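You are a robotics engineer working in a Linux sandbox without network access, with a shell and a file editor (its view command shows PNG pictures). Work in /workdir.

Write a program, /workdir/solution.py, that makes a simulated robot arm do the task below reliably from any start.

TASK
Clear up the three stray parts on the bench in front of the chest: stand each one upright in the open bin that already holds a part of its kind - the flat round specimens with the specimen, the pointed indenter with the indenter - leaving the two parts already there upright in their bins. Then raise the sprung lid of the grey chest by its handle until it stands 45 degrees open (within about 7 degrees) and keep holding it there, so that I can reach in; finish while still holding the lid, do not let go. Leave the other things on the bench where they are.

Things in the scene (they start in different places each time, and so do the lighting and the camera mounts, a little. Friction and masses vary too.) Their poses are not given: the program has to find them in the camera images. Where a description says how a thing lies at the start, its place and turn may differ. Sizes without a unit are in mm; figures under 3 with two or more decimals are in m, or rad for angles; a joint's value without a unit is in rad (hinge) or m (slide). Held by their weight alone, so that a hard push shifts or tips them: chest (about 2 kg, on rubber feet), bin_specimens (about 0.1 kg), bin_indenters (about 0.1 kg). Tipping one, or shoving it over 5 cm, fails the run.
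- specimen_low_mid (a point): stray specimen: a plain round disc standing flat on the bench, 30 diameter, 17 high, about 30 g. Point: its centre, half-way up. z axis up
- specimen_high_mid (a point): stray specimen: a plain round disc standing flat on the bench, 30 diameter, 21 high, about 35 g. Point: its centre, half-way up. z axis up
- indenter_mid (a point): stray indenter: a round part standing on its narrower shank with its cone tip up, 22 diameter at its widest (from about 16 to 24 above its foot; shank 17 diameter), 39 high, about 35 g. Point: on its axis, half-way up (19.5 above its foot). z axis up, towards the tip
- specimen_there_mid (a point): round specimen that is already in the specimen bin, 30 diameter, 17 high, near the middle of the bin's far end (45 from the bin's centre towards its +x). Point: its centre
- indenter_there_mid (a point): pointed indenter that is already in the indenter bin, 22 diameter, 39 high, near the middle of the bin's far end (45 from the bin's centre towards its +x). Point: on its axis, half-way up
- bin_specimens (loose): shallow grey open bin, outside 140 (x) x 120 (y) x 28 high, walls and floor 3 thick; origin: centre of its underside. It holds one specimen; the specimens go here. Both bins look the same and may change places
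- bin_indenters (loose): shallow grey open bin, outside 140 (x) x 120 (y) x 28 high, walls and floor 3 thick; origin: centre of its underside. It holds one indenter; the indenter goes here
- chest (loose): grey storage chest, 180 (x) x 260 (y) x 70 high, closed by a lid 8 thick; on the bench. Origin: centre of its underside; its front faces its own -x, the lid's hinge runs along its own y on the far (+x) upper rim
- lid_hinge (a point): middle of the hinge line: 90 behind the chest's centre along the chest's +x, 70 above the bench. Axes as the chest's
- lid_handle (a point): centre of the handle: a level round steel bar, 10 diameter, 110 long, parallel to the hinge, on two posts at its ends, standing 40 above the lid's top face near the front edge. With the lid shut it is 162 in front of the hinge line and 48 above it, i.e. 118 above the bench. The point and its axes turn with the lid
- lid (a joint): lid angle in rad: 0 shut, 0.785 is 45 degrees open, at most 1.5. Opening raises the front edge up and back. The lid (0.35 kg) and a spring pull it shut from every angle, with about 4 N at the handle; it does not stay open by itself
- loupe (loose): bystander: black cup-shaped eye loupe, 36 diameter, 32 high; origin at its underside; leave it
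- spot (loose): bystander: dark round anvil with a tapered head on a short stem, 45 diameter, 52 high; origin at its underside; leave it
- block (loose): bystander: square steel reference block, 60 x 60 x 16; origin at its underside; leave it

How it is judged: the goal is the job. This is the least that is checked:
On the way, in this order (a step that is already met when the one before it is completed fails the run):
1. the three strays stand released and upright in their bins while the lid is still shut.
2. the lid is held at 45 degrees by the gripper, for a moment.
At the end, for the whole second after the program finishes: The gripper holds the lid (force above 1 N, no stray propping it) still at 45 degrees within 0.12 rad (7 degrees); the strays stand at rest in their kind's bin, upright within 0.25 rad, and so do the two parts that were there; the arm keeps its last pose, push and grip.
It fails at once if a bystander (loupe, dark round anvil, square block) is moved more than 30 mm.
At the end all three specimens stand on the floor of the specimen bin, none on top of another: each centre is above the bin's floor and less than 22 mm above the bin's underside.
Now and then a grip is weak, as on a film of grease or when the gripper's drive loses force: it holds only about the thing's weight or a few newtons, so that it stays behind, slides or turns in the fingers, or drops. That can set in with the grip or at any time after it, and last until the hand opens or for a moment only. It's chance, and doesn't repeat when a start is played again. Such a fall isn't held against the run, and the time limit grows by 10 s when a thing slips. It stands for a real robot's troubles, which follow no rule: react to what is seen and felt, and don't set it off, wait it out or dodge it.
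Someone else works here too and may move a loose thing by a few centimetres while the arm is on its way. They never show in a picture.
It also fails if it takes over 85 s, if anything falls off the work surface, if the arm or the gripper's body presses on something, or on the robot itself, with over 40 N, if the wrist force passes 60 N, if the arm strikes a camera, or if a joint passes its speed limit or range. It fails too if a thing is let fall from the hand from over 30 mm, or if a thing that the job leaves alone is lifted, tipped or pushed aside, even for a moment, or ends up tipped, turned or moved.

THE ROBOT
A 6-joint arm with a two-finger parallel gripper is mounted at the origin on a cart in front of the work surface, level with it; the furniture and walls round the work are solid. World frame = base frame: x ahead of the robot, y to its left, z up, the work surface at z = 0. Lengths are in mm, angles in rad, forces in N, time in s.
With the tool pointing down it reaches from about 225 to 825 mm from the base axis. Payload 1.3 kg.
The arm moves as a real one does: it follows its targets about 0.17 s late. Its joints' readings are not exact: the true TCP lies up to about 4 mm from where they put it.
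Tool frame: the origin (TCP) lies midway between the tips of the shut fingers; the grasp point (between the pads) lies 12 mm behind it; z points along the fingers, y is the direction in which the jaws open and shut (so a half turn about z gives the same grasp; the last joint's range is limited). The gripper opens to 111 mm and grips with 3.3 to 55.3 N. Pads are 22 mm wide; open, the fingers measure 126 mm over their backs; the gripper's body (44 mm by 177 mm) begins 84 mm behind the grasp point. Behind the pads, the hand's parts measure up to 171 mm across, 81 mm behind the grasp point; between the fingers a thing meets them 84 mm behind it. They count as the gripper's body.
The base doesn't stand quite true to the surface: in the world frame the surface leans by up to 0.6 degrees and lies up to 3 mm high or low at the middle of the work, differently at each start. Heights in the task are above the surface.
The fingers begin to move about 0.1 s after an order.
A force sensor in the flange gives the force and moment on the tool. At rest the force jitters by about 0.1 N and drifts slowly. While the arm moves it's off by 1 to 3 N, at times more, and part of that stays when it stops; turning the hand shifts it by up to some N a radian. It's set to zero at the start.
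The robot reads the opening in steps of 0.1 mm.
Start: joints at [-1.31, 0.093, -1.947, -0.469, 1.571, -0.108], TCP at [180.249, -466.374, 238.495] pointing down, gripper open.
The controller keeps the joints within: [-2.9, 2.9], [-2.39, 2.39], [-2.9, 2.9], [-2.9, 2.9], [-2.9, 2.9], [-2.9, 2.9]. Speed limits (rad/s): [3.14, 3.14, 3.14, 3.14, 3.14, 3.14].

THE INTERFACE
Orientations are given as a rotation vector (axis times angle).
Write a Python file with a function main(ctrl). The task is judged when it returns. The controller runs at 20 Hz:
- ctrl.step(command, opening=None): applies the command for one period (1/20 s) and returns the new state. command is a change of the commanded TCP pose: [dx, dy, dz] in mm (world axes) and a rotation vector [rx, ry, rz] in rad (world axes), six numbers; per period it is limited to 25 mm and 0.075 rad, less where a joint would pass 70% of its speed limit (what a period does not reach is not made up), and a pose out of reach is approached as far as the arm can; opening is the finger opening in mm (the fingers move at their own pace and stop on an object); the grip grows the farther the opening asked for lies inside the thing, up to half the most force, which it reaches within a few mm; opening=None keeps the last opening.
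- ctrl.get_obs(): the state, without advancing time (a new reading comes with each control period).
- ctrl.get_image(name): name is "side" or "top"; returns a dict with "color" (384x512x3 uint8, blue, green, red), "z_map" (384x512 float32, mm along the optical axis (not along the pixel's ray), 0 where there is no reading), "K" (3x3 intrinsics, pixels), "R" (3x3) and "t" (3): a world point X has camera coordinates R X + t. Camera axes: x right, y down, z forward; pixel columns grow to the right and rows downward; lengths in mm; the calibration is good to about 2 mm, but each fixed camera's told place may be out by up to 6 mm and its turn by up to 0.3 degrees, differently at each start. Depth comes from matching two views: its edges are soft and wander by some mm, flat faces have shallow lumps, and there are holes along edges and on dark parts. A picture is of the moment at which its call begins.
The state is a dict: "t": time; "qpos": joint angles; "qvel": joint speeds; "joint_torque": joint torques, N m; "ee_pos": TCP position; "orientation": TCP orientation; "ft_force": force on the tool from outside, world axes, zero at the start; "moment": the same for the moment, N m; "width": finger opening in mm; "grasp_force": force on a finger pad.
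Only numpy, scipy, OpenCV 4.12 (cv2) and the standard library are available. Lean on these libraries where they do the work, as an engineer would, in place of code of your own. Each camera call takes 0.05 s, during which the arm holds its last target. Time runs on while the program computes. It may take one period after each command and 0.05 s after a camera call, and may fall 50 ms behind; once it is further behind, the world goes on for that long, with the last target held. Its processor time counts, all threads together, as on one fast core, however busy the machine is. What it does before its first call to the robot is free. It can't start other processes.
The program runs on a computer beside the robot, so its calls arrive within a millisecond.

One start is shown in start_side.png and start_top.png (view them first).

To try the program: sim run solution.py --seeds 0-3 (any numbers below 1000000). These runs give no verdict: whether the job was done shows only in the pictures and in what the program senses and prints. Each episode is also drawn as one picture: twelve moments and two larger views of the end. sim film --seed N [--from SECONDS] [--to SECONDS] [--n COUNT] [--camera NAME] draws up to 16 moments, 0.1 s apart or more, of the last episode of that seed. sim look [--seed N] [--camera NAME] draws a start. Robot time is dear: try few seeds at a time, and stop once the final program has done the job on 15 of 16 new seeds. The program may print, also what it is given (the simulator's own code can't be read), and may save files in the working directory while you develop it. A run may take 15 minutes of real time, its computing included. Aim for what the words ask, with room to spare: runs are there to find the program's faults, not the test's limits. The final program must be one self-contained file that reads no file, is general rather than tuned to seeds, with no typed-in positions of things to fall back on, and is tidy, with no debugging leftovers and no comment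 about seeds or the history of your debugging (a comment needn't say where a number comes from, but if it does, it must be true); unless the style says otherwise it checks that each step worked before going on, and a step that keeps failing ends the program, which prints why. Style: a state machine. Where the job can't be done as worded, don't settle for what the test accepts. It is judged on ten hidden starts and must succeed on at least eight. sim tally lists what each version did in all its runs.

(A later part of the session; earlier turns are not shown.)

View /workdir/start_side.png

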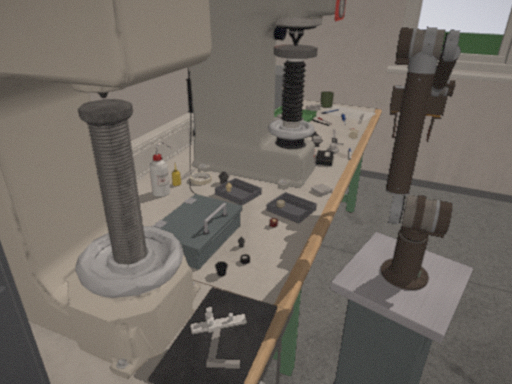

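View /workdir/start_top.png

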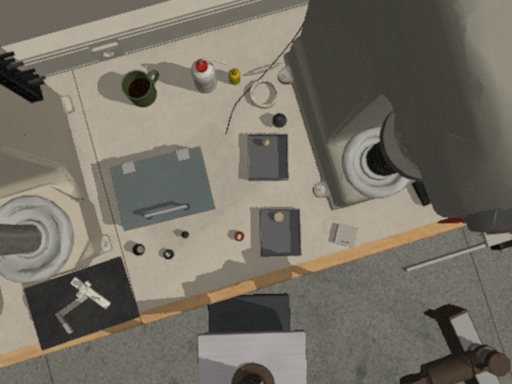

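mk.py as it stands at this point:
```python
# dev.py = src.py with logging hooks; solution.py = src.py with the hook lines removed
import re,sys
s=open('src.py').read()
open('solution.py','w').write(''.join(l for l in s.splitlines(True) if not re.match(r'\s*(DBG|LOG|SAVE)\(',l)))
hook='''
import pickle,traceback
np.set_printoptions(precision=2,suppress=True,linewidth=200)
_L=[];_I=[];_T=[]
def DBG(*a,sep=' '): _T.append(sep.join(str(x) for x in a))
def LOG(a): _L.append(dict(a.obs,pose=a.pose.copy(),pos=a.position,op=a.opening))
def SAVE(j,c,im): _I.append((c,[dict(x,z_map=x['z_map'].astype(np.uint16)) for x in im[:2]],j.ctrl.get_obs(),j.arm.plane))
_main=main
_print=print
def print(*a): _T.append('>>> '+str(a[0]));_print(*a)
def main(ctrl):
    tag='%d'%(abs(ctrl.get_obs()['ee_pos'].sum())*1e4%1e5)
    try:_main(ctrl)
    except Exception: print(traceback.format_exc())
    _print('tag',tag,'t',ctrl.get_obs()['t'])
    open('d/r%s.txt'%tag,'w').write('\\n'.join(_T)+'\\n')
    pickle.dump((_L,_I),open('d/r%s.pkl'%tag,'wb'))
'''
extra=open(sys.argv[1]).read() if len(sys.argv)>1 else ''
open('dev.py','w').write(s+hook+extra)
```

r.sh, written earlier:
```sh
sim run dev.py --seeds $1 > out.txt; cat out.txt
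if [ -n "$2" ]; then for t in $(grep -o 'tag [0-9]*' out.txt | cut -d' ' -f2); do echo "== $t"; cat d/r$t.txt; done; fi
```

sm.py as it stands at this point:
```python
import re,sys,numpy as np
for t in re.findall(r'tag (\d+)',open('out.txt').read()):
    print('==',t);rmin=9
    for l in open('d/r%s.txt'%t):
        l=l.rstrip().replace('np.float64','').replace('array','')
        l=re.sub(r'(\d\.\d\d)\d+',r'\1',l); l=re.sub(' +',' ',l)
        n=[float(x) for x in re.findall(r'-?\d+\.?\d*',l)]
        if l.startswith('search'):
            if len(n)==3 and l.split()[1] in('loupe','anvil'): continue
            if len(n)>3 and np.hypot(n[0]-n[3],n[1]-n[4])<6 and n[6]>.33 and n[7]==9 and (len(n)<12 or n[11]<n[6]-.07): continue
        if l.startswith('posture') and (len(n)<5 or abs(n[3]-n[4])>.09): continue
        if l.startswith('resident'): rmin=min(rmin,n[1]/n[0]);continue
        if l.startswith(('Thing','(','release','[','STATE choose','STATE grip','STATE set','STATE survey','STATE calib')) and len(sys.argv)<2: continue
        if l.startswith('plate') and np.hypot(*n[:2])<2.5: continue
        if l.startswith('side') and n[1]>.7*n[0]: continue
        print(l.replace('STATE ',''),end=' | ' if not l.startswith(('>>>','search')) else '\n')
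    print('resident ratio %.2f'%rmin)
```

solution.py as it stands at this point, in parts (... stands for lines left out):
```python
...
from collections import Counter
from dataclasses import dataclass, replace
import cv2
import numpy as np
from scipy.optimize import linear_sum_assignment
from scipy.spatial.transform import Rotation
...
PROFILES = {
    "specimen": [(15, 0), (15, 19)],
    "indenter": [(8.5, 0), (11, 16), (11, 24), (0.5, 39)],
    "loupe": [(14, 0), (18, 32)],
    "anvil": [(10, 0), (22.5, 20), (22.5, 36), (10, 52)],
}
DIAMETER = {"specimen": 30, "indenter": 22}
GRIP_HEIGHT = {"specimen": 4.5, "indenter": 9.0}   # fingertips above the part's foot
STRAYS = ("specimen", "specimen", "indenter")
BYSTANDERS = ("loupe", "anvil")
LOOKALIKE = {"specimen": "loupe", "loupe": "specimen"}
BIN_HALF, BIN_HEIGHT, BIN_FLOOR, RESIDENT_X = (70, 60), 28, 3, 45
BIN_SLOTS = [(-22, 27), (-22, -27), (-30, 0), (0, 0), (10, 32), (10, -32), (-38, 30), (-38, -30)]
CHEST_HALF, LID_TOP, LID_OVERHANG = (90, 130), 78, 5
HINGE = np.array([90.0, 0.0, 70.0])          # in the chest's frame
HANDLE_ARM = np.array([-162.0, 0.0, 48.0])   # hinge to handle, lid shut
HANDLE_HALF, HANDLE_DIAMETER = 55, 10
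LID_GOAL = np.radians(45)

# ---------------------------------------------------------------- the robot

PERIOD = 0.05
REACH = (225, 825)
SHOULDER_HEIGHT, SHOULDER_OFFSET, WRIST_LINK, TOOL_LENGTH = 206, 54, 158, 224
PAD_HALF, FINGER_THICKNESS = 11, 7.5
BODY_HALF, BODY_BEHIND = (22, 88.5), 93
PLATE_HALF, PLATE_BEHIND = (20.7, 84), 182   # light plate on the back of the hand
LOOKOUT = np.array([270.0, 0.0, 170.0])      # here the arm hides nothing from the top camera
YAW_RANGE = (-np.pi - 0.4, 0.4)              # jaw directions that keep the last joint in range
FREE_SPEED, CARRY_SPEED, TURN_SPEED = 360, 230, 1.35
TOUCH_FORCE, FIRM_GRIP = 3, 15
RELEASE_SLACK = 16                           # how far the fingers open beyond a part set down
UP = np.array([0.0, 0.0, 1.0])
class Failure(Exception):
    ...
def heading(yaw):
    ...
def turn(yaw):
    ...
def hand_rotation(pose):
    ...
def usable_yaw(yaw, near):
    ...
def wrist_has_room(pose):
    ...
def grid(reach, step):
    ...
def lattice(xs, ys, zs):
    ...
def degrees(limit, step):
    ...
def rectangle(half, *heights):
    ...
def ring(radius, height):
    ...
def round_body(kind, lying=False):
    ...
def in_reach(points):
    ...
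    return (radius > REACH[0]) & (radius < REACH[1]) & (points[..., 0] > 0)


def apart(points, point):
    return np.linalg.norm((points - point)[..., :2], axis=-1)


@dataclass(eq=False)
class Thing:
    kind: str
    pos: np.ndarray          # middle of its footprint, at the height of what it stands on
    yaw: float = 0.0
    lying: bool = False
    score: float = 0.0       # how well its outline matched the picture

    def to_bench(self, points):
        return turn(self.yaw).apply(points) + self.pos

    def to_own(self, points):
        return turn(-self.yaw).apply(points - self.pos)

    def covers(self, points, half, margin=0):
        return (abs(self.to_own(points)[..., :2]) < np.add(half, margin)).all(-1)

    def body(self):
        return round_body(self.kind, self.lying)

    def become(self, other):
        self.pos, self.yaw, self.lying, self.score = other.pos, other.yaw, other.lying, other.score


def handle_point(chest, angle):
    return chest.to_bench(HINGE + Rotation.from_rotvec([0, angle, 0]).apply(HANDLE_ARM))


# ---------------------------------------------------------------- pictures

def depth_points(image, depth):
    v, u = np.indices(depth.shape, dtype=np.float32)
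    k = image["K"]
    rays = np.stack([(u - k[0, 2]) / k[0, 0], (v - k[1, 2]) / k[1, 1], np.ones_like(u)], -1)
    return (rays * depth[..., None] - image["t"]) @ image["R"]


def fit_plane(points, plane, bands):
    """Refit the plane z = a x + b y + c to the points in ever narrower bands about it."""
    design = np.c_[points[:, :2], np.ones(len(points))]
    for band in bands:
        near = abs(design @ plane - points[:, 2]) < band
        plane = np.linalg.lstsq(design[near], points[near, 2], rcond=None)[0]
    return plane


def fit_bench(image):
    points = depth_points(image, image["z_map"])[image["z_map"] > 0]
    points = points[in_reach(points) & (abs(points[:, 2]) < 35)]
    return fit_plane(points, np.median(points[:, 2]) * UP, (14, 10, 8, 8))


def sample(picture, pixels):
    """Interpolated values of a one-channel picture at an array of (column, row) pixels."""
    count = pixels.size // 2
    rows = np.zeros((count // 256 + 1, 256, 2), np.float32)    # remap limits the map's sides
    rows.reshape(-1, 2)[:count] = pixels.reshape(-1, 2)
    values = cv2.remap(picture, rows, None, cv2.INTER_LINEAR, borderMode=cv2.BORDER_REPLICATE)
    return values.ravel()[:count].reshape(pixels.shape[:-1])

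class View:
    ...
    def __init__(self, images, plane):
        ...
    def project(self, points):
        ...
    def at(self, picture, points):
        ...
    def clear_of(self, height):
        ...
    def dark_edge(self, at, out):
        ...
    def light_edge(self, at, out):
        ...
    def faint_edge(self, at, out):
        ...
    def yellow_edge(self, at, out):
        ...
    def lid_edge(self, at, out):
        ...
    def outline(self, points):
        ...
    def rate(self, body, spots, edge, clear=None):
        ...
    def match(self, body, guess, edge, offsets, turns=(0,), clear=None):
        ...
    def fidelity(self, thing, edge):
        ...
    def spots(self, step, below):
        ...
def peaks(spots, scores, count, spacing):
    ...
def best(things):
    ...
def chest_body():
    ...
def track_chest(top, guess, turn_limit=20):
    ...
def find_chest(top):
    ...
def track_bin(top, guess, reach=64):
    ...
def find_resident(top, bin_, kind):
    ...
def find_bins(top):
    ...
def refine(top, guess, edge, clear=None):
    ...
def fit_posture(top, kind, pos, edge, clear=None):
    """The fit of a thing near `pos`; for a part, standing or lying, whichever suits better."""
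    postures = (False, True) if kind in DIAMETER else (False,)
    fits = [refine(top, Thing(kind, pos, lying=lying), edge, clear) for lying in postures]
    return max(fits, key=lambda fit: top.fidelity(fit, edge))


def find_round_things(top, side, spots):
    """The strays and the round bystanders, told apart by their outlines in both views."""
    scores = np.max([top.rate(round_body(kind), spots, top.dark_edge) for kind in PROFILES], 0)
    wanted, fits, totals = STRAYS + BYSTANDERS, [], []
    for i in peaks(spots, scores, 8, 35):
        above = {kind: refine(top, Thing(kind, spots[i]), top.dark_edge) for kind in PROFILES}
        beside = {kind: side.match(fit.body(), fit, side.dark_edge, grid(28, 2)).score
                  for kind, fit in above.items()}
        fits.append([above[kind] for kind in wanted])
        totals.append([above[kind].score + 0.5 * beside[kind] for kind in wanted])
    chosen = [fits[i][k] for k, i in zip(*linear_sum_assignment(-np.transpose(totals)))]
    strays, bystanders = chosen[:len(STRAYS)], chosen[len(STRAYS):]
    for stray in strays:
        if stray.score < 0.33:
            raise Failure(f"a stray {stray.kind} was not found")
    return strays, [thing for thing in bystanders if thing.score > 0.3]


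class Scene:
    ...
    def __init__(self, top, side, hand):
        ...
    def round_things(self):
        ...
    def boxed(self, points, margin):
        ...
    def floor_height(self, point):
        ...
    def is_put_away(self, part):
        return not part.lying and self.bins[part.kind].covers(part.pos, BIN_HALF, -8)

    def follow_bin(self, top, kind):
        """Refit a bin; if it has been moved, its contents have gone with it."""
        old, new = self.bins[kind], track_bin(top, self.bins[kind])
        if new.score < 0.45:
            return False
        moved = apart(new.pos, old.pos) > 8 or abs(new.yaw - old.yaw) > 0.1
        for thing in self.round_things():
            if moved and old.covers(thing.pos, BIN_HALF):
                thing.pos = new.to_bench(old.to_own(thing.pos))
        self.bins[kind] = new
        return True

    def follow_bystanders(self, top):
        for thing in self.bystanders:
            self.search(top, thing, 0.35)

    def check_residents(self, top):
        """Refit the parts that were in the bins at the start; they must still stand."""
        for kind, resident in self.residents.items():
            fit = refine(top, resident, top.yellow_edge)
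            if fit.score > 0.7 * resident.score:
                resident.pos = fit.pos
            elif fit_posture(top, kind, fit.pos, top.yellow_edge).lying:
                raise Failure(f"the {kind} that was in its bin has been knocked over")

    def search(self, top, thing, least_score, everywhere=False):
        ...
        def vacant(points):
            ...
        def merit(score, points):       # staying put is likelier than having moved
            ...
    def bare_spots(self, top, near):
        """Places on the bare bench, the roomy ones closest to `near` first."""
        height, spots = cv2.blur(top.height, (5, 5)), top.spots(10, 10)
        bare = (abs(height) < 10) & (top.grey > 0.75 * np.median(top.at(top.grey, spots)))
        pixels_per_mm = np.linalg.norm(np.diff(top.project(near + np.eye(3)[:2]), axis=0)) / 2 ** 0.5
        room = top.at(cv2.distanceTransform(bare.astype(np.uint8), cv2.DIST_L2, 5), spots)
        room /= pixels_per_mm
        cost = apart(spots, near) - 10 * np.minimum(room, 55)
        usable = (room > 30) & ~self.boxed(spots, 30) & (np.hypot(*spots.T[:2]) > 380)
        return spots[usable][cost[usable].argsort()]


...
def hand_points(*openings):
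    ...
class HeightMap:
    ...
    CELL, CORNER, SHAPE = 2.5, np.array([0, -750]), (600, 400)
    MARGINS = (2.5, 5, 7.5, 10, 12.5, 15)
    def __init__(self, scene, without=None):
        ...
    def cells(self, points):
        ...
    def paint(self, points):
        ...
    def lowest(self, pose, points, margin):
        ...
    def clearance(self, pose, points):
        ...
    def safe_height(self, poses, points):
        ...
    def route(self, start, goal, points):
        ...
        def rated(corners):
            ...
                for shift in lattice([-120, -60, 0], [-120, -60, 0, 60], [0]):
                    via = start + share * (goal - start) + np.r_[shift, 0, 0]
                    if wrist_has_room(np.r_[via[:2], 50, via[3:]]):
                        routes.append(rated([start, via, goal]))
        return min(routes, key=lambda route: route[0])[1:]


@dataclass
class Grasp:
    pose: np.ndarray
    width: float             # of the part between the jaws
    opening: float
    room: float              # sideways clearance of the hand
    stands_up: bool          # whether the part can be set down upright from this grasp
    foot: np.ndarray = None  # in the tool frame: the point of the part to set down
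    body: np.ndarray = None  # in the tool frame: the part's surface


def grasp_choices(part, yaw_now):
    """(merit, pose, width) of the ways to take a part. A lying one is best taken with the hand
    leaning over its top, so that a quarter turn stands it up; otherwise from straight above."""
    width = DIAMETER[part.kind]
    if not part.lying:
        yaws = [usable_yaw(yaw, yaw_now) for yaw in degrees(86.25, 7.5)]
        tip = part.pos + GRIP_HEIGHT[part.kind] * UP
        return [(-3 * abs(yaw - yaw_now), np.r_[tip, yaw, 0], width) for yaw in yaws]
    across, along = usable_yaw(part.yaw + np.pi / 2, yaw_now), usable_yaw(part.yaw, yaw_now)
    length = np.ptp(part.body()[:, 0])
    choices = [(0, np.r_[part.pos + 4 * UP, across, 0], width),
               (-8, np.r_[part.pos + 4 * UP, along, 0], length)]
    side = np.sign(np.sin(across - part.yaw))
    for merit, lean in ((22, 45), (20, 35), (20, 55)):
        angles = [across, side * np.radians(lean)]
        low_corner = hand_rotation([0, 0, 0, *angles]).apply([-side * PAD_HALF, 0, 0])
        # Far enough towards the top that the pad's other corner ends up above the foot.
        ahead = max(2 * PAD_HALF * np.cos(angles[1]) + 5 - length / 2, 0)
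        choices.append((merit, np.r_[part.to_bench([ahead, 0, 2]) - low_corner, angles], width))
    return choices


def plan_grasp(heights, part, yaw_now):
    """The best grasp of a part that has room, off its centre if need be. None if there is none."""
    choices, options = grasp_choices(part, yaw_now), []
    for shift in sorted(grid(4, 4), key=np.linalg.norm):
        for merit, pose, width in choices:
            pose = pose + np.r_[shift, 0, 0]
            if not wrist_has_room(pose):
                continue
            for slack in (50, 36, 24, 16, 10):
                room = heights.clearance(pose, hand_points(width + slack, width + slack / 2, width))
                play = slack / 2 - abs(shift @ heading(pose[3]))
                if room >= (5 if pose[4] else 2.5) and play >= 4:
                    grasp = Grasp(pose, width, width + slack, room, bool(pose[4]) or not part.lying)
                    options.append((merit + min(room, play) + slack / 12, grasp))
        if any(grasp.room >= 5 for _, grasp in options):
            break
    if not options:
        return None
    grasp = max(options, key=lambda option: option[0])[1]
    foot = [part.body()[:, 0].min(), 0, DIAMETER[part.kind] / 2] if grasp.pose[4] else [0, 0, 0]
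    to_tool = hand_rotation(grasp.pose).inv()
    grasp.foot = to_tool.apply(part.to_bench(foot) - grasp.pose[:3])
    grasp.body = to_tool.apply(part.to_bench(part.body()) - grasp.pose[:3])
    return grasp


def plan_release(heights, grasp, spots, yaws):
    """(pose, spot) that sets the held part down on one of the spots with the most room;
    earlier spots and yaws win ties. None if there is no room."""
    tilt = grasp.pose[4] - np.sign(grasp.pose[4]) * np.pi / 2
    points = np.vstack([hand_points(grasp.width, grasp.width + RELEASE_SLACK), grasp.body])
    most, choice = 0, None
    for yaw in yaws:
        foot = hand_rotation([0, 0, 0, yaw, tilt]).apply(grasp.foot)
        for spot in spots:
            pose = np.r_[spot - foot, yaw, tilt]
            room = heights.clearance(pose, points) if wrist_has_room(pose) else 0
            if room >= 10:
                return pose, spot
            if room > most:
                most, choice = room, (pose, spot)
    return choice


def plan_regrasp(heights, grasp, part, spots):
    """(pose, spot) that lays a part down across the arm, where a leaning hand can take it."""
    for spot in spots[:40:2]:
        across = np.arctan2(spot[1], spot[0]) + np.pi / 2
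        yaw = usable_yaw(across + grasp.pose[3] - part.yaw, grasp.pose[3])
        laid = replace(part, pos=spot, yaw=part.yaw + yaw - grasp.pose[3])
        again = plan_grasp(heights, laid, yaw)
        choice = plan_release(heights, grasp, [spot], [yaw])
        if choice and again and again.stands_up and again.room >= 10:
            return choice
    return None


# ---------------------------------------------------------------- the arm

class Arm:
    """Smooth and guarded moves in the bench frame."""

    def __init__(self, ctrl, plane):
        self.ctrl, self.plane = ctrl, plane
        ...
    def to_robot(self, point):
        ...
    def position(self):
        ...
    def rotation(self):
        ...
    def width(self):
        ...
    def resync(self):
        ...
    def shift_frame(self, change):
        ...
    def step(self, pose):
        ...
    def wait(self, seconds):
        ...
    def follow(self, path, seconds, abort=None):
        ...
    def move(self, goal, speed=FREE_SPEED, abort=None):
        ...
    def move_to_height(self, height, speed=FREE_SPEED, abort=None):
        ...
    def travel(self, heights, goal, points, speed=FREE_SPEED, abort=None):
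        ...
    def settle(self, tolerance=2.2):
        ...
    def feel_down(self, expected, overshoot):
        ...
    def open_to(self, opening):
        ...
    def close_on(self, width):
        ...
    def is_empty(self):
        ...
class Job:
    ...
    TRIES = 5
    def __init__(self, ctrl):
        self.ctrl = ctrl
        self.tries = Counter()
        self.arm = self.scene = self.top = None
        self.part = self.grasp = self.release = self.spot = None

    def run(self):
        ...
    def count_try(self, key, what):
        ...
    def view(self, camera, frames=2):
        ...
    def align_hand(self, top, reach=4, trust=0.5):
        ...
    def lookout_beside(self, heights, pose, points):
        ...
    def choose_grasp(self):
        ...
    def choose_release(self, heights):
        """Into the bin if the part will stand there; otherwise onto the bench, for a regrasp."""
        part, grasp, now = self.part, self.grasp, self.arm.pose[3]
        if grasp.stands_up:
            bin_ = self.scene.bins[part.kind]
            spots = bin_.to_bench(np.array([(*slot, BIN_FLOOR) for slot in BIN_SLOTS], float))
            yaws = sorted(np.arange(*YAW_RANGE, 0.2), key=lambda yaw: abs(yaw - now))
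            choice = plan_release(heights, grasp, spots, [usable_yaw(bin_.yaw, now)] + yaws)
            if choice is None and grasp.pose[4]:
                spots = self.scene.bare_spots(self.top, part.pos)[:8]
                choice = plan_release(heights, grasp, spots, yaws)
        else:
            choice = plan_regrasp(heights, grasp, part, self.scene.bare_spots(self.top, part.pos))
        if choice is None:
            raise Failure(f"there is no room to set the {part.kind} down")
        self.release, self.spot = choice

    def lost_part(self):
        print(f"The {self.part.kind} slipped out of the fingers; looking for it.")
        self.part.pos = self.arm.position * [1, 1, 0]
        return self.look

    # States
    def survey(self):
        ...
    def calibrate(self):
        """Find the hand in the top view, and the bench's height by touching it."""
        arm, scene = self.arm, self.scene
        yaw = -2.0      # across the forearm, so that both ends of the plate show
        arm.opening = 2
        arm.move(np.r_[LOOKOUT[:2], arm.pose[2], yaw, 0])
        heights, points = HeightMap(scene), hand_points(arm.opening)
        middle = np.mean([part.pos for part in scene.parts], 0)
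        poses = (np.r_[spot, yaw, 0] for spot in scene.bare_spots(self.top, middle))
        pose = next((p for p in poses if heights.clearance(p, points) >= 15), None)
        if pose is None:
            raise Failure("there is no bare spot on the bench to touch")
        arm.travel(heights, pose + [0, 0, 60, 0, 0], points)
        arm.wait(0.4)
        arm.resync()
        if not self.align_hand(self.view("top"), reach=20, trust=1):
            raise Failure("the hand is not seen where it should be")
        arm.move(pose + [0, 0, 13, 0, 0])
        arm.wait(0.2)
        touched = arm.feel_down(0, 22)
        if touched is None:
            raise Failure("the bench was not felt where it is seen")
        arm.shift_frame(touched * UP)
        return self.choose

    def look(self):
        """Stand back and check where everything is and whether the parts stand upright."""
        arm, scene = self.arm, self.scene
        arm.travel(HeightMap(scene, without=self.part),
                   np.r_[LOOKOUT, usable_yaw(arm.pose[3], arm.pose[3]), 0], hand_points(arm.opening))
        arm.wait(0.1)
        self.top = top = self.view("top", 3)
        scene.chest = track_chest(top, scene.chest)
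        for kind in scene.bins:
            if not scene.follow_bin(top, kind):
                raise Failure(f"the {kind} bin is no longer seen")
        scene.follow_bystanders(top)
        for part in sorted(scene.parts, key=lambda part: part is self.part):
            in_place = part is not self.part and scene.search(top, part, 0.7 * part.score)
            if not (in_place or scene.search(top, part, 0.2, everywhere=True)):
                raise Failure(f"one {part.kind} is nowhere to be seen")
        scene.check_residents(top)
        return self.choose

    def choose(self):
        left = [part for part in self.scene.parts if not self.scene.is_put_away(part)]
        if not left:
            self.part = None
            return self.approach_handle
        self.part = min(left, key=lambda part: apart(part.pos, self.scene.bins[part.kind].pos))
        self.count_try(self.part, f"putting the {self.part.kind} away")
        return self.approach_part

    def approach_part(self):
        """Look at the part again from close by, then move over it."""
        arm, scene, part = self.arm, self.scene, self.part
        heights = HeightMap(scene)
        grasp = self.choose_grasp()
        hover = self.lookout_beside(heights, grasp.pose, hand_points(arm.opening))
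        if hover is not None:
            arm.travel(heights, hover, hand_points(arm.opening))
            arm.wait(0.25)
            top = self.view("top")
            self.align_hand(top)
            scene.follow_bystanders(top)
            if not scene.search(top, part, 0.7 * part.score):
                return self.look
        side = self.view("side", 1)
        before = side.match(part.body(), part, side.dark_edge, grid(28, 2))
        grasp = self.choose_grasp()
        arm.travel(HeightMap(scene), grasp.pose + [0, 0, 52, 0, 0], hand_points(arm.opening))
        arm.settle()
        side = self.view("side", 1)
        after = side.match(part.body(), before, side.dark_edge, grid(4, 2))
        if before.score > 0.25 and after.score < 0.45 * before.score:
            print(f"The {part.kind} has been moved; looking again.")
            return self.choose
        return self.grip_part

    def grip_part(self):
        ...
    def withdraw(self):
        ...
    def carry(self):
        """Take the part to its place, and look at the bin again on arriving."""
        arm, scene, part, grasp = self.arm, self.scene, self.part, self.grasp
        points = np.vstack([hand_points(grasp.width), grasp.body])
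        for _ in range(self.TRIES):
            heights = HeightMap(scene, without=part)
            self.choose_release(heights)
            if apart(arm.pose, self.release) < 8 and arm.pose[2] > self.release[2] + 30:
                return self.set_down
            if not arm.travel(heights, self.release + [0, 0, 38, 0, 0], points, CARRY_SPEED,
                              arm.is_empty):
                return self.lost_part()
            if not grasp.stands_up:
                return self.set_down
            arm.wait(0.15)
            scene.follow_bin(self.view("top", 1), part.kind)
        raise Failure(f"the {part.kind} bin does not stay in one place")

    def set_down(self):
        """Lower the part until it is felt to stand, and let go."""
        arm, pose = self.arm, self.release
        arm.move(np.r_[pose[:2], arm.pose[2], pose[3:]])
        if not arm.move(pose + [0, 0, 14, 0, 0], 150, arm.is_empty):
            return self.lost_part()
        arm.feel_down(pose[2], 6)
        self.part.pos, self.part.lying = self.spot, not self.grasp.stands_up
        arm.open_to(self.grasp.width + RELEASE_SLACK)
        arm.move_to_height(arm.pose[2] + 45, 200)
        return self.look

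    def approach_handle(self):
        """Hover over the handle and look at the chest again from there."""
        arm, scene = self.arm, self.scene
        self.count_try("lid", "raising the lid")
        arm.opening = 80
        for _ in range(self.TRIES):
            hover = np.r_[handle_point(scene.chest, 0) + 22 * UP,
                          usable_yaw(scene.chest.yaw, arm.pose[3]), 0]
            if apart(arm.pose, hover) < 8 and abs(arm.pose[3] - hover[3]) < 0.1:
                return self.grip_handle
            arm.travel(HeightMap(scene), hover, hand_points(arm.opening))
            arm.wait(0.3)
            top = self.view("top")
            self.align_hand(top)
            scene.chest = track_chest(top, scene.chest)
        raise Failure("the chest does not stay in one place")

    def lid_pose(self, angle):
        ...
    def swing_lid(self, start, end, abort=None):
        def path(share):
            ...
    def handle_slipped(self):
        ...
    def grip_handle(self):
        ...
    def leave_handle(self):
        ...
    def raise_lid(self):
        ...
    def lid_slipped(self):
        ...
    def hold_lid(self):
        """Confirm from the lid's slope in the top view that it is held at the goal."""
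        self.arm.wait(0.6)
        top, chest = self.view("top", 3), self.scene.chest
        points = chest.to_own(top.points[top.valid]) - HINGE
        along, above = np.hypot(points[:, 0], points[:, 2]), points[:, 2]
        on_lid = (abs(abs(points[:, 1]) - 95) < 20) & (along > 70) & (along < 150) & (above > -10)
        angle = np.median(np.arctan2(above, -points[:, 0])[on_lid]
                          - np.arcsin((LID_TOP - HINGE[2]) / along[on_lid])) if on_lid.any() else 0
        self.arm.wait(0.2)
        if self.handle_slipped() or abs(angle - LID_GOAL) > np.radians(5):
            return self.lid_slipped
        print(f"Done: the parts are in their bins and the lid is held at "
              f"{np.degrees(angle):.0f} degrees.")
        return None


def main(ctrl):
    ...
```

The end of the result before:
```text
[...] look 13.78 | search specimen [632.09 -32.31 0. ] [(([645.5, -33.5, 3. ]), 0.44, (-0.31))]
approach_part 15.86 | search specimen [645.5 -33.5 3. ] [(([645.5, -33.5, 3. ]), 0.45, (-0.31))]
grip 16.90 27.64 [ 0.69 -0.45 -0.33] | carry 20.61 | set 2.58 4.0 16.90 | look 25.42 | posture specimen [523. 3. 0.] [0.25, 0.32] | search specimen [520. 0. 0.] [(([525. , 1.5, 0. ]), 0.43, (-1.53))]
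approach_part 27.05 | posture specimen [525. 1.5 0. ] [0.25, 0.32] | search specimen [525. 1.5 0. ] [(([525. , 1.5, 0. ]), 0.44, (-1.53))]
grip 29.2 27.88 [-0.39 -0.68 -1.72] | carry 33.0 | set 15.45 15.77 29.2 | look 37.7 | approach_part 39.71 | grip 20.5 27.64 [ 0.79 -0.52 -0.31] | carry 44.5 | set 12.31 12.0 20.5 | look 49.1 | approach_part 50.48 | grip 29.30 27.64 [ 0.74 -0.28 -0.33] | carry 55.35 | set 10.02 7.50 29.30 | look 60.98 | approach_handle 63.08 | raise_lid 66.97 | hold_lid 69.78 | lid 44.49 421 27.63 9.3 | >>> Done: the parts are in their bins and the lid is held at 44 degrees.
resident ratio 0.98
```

```bash
cd /workdir; grep -E "STATE|release|^\[|bin'" d/r38508.txt | tail -22| cut -c1-130; python3 - <<'E'
from dev import *
import pickle
L,I=pickle.load(open('d/r58493.pkl','rb'))
T=[]
for t,p in ((0,(513.5,-11.5,10)),(13.8,(645.5,-33.5,15)),(15.9,(645.5,-33.5,15)),(25.4,(525,1.5,15)),(27.1,(525,1.5,15)),(37.7,(630,-50,15)),(61,(630,-50,15))):
    row=[]
    for cam in('top','side'):
        k=[x for x in I if x[2]['t']>t and x[0]==cam]
        if not k: row.append(row[0]*0);continue
        k=k[0];v=View(k[1],k[3]);col=np.mean([m['color'] for m in k[1]],0);u,w=v.project(np.array(p,float)).round().astype(int)
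        row.append(cv2.resize((255*(col[w-22:w+22,u-22:u+22]/220)**.7).clip(0,255).astype(np.uint8),None,fx=6,fy=6,interpolation=2))
    T.append(np.vstack(row))
cv2.imwrite('pics/m.png',np.hstack(T))
E
```

View /workdir/pics/m.png

```text
STATE grip_part 17.37
STATE carry 19.37
release [414.94 -77.85  12.    -3.25   0.  ]
Thing(kind='bin', pos=array([ 433., -110.,    0.]), yaw=np.float64(-0.08726646259971649), lying=False, score=0.9523953199386597)
release [413.44 -81.19  12.    -3.23   0.  ]
STATE set_down 21.62
STATE look 23.82
STATE choose 25.12
STATE approach_part 25.12
[373.5  219.     4.5   -3.21   0.  ] 80
STATE grip_part 27.93
STATE carry 29.93
release [596.44 -62.11   7.5   -3.09   0.  ]
Thing(kind='bin', pos=array([614., -30.,   0.]), yaw=np.float64(0.0174532925199433), lying=False, score=0.7094816565513611)
release [592.47 -57.38   7.5   -0.14   0.  ]
STATE set_down 33.0
STATE look 38.4
STATE choose 40.29
STATE approach_handle 40.29
STATE grip_handle 42.29
STATE raise_lid 44.29
STATE hold_lid 47.09
```

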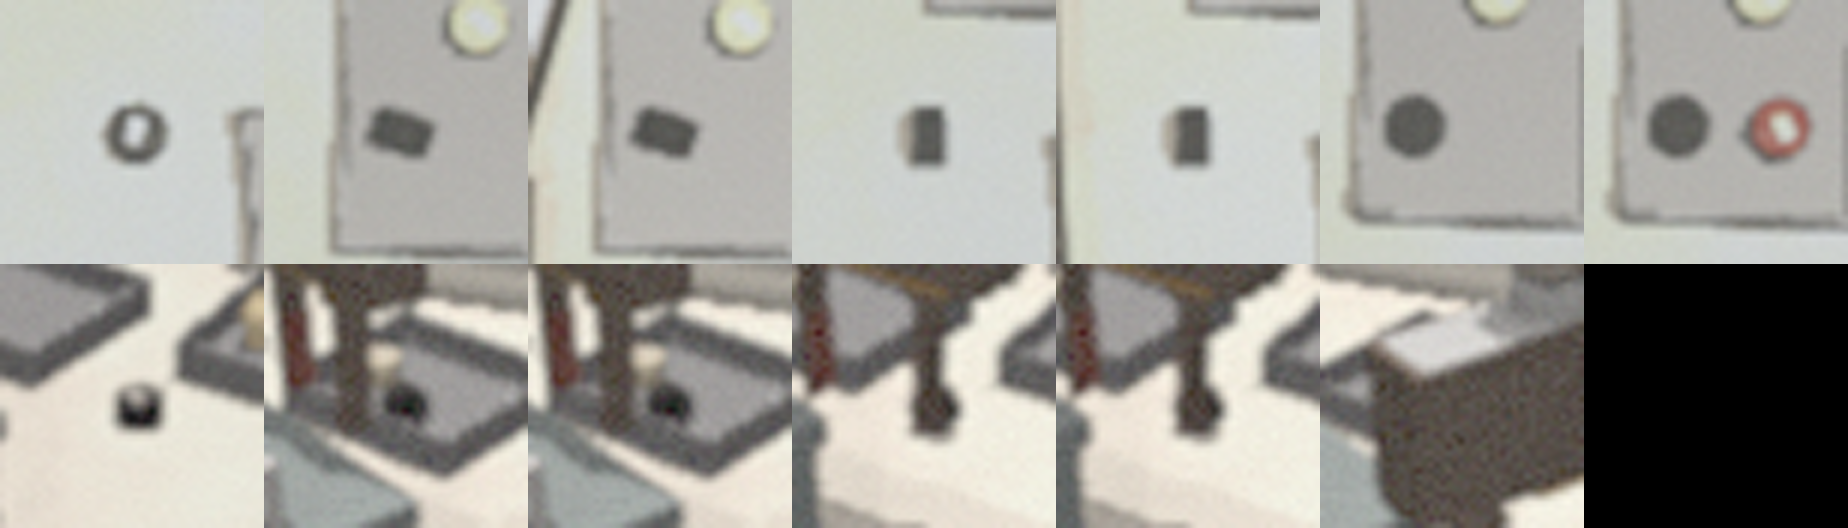

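```bash
cd /workdir; python3 - <<'E'
s=open('src.py').read()
def rep(a,b):
    global s
    assert s.count(a)==1,a
    s=s.replace(a,b)
def between(a,b,new):
    global s
    i=s.index(a);j=s.index(b,i);s=s[:i]+new+s[j:]
rep('''    score: float = 0.0       # how well its outline matched the picture
''','''    score: float = 0.0       # how well its outline matched the picture
    fallen: bool = False     # has slipped or toppled, so either face may be up
    face_down: bool = False
''')
rep('''    def become(self, other):
        self.pos, self.yaw, self.lying, self.score = other.pos, other.yaw, other.lying, other.score
''','''    def top_axis(self):
        return heading(self.yaw) if self.lying else -UP if self.face_down else UP

    def become(self, fit):
        """Take on a new fit. A disc's outline does not show which way its top points."""
        flipped = self.kind == "specimen" and np.cos(fit.yaw - self.yaw) < 0
        self.yaw = fit.yaw + np.pi * flipped
        self.pos, self.lying, self.score = fit.pos, fit.lying, fit.score
        self.fallen |= fit.lying
''')
rep('''def find_round_things(''','''def shows_insert(top, disc):
    """Whether the bright insert in a specimen's top face is seen."""
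    face = disc.pos + disc.body()[:, 2].max() * UP
    middle, rim = top.at(top.grey, face + grid(4, 2)), top.at(top.grey, face + ring(11, 0))
    DBG('insert', middle.max() / np.median(rim))
    return middle.max() > 1.4 * np.median(rim)


def find_round_things(''')
rep('''        return not part.lying and self.bins[part.kind].covers(part.pos, BIN_HALF, -8)''','''        upright = not (part.lying or part.face_down)
        return upright and self.bins[part.kind].covers(part.pos, BIN_HALF, -8)''')
between('        moved = apart(new.pos','    def check_residents','''        moved = apart(new.pos, old.pos) > 9 or abs(new.yaw - old.yaw) > 0.1
        for thing in self.round_things():
            if moved and old.covers(thing.pos, BIN_HALF):
                thing.pos = new.to_bench(old.to_own(thing.pos))
        if moved or new.score > old.score - 0.05:
            self.bins[kind] = new
        return True

    def follow_visible(self, top, things):
        """Refit those of the things whose last place the arm does not hide."""
        clear = top.clear_of(100)
        for thing in things:
            if top.at(clear, thing.pos + ring(20, 20)).min() > 0.5:
                self.search(top, thing, 0.7 * thing.score)

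    def strays(self):
        return [part for part in self.parts if not self.is_put_away(part)]

''')
rep("np.minimum(room, 55)","np.minimum(room, 70)")
between('@dataclass\nclass Grasp','def plan_grasp','''@dataclass
class Grasp:
    pose: np.ndarray
    width: float             # of the part between the jaws
    opening: float
    room: float              # sideways clearance of the hand
    body: np.ndarray = None  # in the tool frame: the part's surface
    top: np.ndarray = None   # in the tool frame: the direction of the part's top

    def release_rotation(self, yaw):
        """A leaning hand sets the part down after a quarter turn about the jaws' axis."""
        return hand_rotation([0, 0, 0, yaw, self.release_tilt()])

    def release_tilt(self):
        return self.pose[4] - np.sign(self.pose[4]) * np.pi / 2

    def stands_up(self):
        return self.release_rotation(0).apply(self.top)[2] > 0.5


def leaning_choices(part, towards, length, yaw_now):
    """Grasps with the hand leaning in the direction `towards`, along which the part measures
    `length`. The quarter turn brings that side of the part up."""
    yaw = usable_yaw(towards + np.pi / 2, yaw_now)
    side, choices = np.sign(np.sin(yaw - towards)), []
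    for merit, lean in ((22, 45), (20, 35), (20, 55)):
        tilt = side * np.radians(lean)
        low_corner = hand_rotation([0, 0, 0, yaw, tilt]).apply([-side * PAD_HALF, 0, 0])
        # Far enough ahead that the pad's other corner ends up above the part's underside.
        ahead = max(2 * PAD_HALF * np.cos(tilt) + 5 - length / 2, 0)
        tip = part.pos + ahead * heading(towards) + 2 * UP - low_corner
        choices.append((merit - abs(yaw - yaw_now), np.r_[tip, yaw, tilt], DIAMETER[part.kind]))
    return choices


def grasp_choices(part, yaw_now):
    """(merit, pose, width) of the ways to take a part. One that lies or is face down is best
    taken with a leaning hand; from straight above it can only be moved to a better place."""
    width = DIAMETER[part.kind]
    if part.lying:
        tip, length = part.pos + 4 * UP, np.ptp(part.body()[:, 0])
        return [(0, np.r_[tip, usable_yaw(part.yaw + np.pi / 2, yaw_now), 0], width),
                (-8, np.r_[tip, usable_yaw(part.yaw, yaw_now), 0], length),
                *leaning_choices(part, part.yaw, length, yaw_now)]
    yaws = [usable_yaw(yaw, yaw_now) for yaw in degrees(86.25, 7.5)]
    tip = part.pos + GRIP_HEIGHT[part.kind] * UP
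    choices = [(-3 * abs(yaw - yaw_now), np.r_[tip, yaw, 0], width) for yaw in yaws]
    if part.face_down:
        for towards in degrees(157.5, 45):
            choices += leaning_choices(part, towards, width, yaw_now)
    return choices


''')
rep("grasp = Grasp(pose, width, width + slack, room, bool(pose[4]) or not part.lying)","grasp = Grasp(pose, width, width + slack, room)")
between("    foot = [part.body()[:, 0].min()","# ---------------------------------------------------------------- the arm",'''    to_tool = hand_rotation(grasp.pose).inv()
    grasp.body = to_tool.apply(part.to_bench(part.body()) - grasp.pose[:3])
    grasp.top = to_tool.apply(part.top_axis())
    return grasp


def plan_release(heights, grasp, part, spots, yaws):
    """The pose that sets the held part down on one of the spots with the most room, and the
    part as it will then be. Earlier spots and yaws win ties. None if there is no room."""
    points = np.vstack([hand_points(grasp.width, grasp.width + RELEASE_SLACK), grasp.body])
    most, choice = 0, None
    for yaw in yaws:
        rotation = grasp.release_rotation(yaw)
        body, top = rotation.apply(grasp.body), rotation.apply(grasp.top)
        underside = np.r_[(body.min(0) + body.max(0))[:2] / 2, body[:, 2].min()]
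        for spot in spots:
            pose = np.r_[spot - underside, yaw, grasp.release_tilt()]
            room = heights.clearance(pose, points) if wrist_has_room(pose) else 0
            if room > most:
                most, choice = room, (pose, replace(part, pos=spot, yaw=np.arctan2(top[1], top[0]),
                                                    lying=abs(top[2]) < 0.5, face_down=top[2] < -0.5))
            if room >= 10:
                return choice
    return choice


def plan_regrasp(heights, grasp, part, spots):
    """Like plan_release, but laying the part across the arm where a leaning hand can take it."""
    top = grasp.release_rotation(0).apply(grasp.top)
    for spot in spots[:40:2]:
        across = np.arctan2(spot[1], spot[0]) + np.pi / 2
        yaw = usable_yaw(across - np.arctan2(top[1], top[0]), grasp.pose[3])
        choice = plan_release(heights, grasp, part, [spot], [yaw])
        again = choice and plan_grasp(heights, choice[1], yaw)
        if again and again.pose[4] and again.room >= 10:
            return choice
    return None


''')
between("        if grasp.stands_up:\n            bin_","    def lost_part",'''        if grasp.stands_up():
            bin_ = self.scene.bins[part.kind]
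            spots = bin_.to_bench(np.array([(*slot, BIN_FLOOR) for slot in BIN_SLOTS], float))
            yaws = sorted(np.arange(*YAW_RANGE, 0.2), key=lambda yaw: abs(yaw - now))
            if not grasp.pose[4]:       # upright, the hand is the same after half a turn
                yaws = yaws[:16]
            yaws = [usable_yaw(bin_.yaw, now)] + yaws
            choice = plan_release(heights, grasp, part, spots, yaws)
            if choice is None and grasp.pose[4]:
                spots = self.scene.bare_spots(self.top, part.pos)[:8]
                choice = plan_release(heights, grasp, part, spots, yaws)
        else:
            choice = plan_regrasp(heights, grasp, part, self.scene.bare_spots(self.top, part.pos))
        if choice is None:
            raise Failure(f"there is no room to set the {part.kind} down")
        self.release, self.placed = choice

    def check_face(self, top, disc):
        """Mark a fallen specimen that is face down for turning over, if there is time for it."""
        disc.face_down = not (disc.lying or shows_insert(top, disc))
        others = sum(part is not disc for part in self.scene.strays())
        needed = SECONDS_TO_TURN_OVER + others * SECONDS_PER_PART + SECONDS_FOR_LID
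        if disc.face_down and self.arm.obs["t"] + needed > TIME_LIMIT_AFTER_SLIP:
            print("A specimen has landed face down and there is no time to turn it over.")
            disc.face_down = disc.fallen = False

''')
rep("self.release = self.spot = None","self.release = self.placed = self.lid_angle = None")
rep("        self.part.pos = self.arm.position * [1, 1, 0]\n","        self.part.pos, self.part.fallen = self.arm.position * [1, 1, 0], True\n")
rep("        self.part.pos, self.part.lying = self.spot, not self.grasp.stands_up\n","        self.part.pos, self.part.yaw = self.placed.pos, self.placed.yaw\n")
rep("            if not grasp.stands_up:","            if not self.scene.is_put_away(self.placed):")
s=s.replace("if not self.scene.is_put_away(self.placed)","if not scene.is_put_away(self.placed)")
rep('''        scene.follow_bystanders(top)
        for part in sorted''','''        scene.follow_visible(top, scene.bystanders)
        for part in sorted''')
rep('''        scene.check_residents(top)
''','''            if part.kind == "specimen" and part.fallen:
                self.check_face(top, part)
            elif part.kind == "specimen": DBG('natural', shows_insert(top, part))
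        scene.check_residents(top)
'''.replace('''            elif part.kind == "specimen": DBG('natural', shows_insert(top, part))\n''','''            DBG('natural', part.kind == 'specimen' and shows_insert(top, part))\n'''))
rep('''            scene.follow_bystanders(top)
''','''            scene.follow_visible(top, [t for t in scene.bystanders + scene.strays() if t is not part])
''')
rep('''        if not self.align_hand(self.view("top"), reach=20, trust=1):
            raise Failure("the hand is not seen where it should be")
''','''        top = self.view("top")
        if not self.align_hand(top, reach=20, trust=1):
            raise Failure("the hand is not seen where it should be")
        scene.follow_visible(top, scene.bystanders + scene.parts)
''')
rep("        left = [part for part in self.scene.parts if not self.scene.is_put_away(part)]\n","        left = self.scene.strays()\n")
rep('''LID_GOAL = np.radians(45)
''','''LID_GOAL = np.radians(45)
TIME_LIMIT_AFTER_SLIP = 95
SECONDS_PER_PART, SECONDS_TO_TURN_OVER, SECONDS_FOR_LID = 12, 26, 11
''')
rep('''        if self.handle_slipped() or abs(angle - LID_GOAL) > np.radians(5):
''','''        weak = self.arm.obs["grasp_force"] < FIRM_GRIP
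        if weak or self.handle_slipped() or abs(angle - LID_GOAL) > np.radians(5):
''')
rep("    TRIES = 5","    TRIES = 6")
open('src.py','w').write(s)
m=open('sm.py').read()
m=m.replace("        if l.startswith('resident')","        if l.startswith('natural') or (l.startswith('insert') and n[0]>1.9): continue\n        if l.startswith('resident')")
open('sm.py','w').write(m)
E
cat > inj_f.py <<'E'
# Dev only: treat one good disc as face down, so that it is really turned over and then back.
_choose=Job.choose;_F=dict(n=0)
def choose(self):
    if _F['n']==0:
        _F['n']=1
        for p in self.scene.parts:
            if p.kind=='specimen': q=p
        q.face_down=True;self.part=q
        return self.approach_part
    return _choose(self)
Job.choose=choose
_raise=Job.raise_lid;_step=Arm.step;_J=dict(t=None)
def raise_lid(self):
    if _J['t'] is None:_J['t']=self.arm.obs['t']+1.8
    return _raise(self)
def step(self,pose):
    if _J['t'] and _J['t']<=self.obs['t']<_J['t']+.4:
        o=self.opening;self.opening=45;_step(self,pose);self.opening=o
    else:_step(self,pose)
Job.raise_lid=raise_lid;Arm.step=step
TIME_LIMIT_AFTER_SLIP=110
E
python3 mk.py inj_f.py; sh r.sh 16-17; python3 sm.py
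```

```text
seed 16: stopped at 85.00 s: out of time (85.0 s, 3.73 s of it while the program computed)
  peaks (forces smoothed over 0.04 s; joint_speed as a share of its limit): {'wrist_N': 14.86, 'joint_speed': 0.68}; upsets: ['specimen_low was moved 20 mm at 3.8 s']
  printed:
    The grip feels weak; taking hold again.
    The grip feels weak; taking hold again.
    The grip feels weak; taking hold again.
seed 17: stopped at 85.00 s: out of time (85.0 s, 3.69 s of it while the program computed)
  peaks (forces smoothed over 0.04 s; joint_speed as a share of its limit): {'wrist_N': 27.9, 'joint_speed': 0.63}
  printed:
    The handle slipped in the fingers; taking hold again.
seed 16 drawn, picture: /workdir/pics/film_38_16.png
seed 17 drawn, picture: /workdir/pics/film_38_17.png
2 run
```

View /workdir/pics/film_38_17.png

```bash
cd /workdir; sim film --seed 17 --from 7 --to 67 --n 16 --camera top
```

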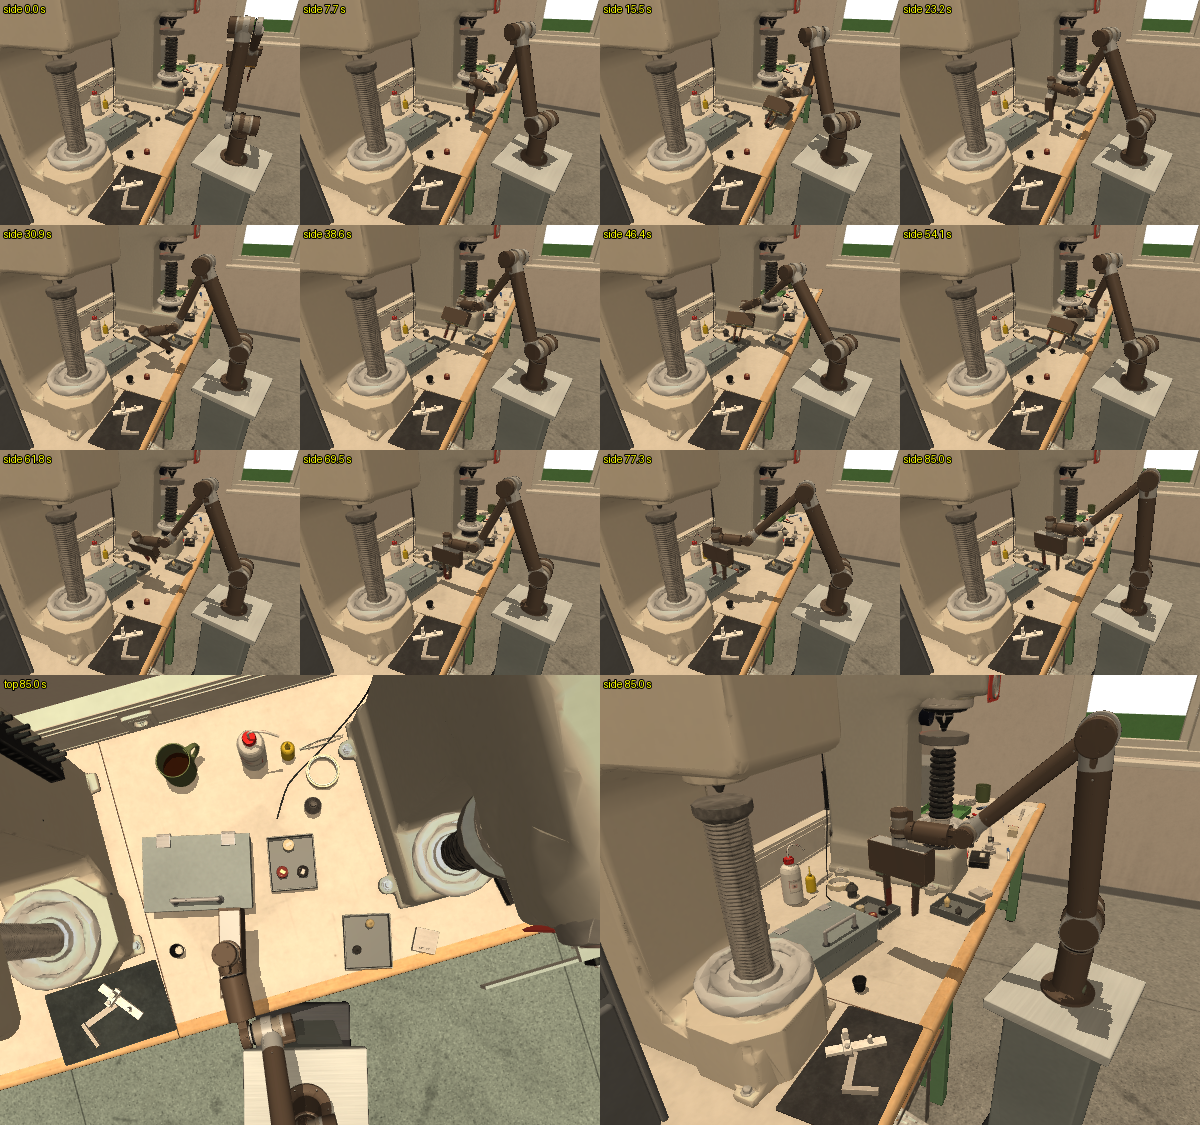

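```text
picture: /workdir/pics/part_0_17.png
```

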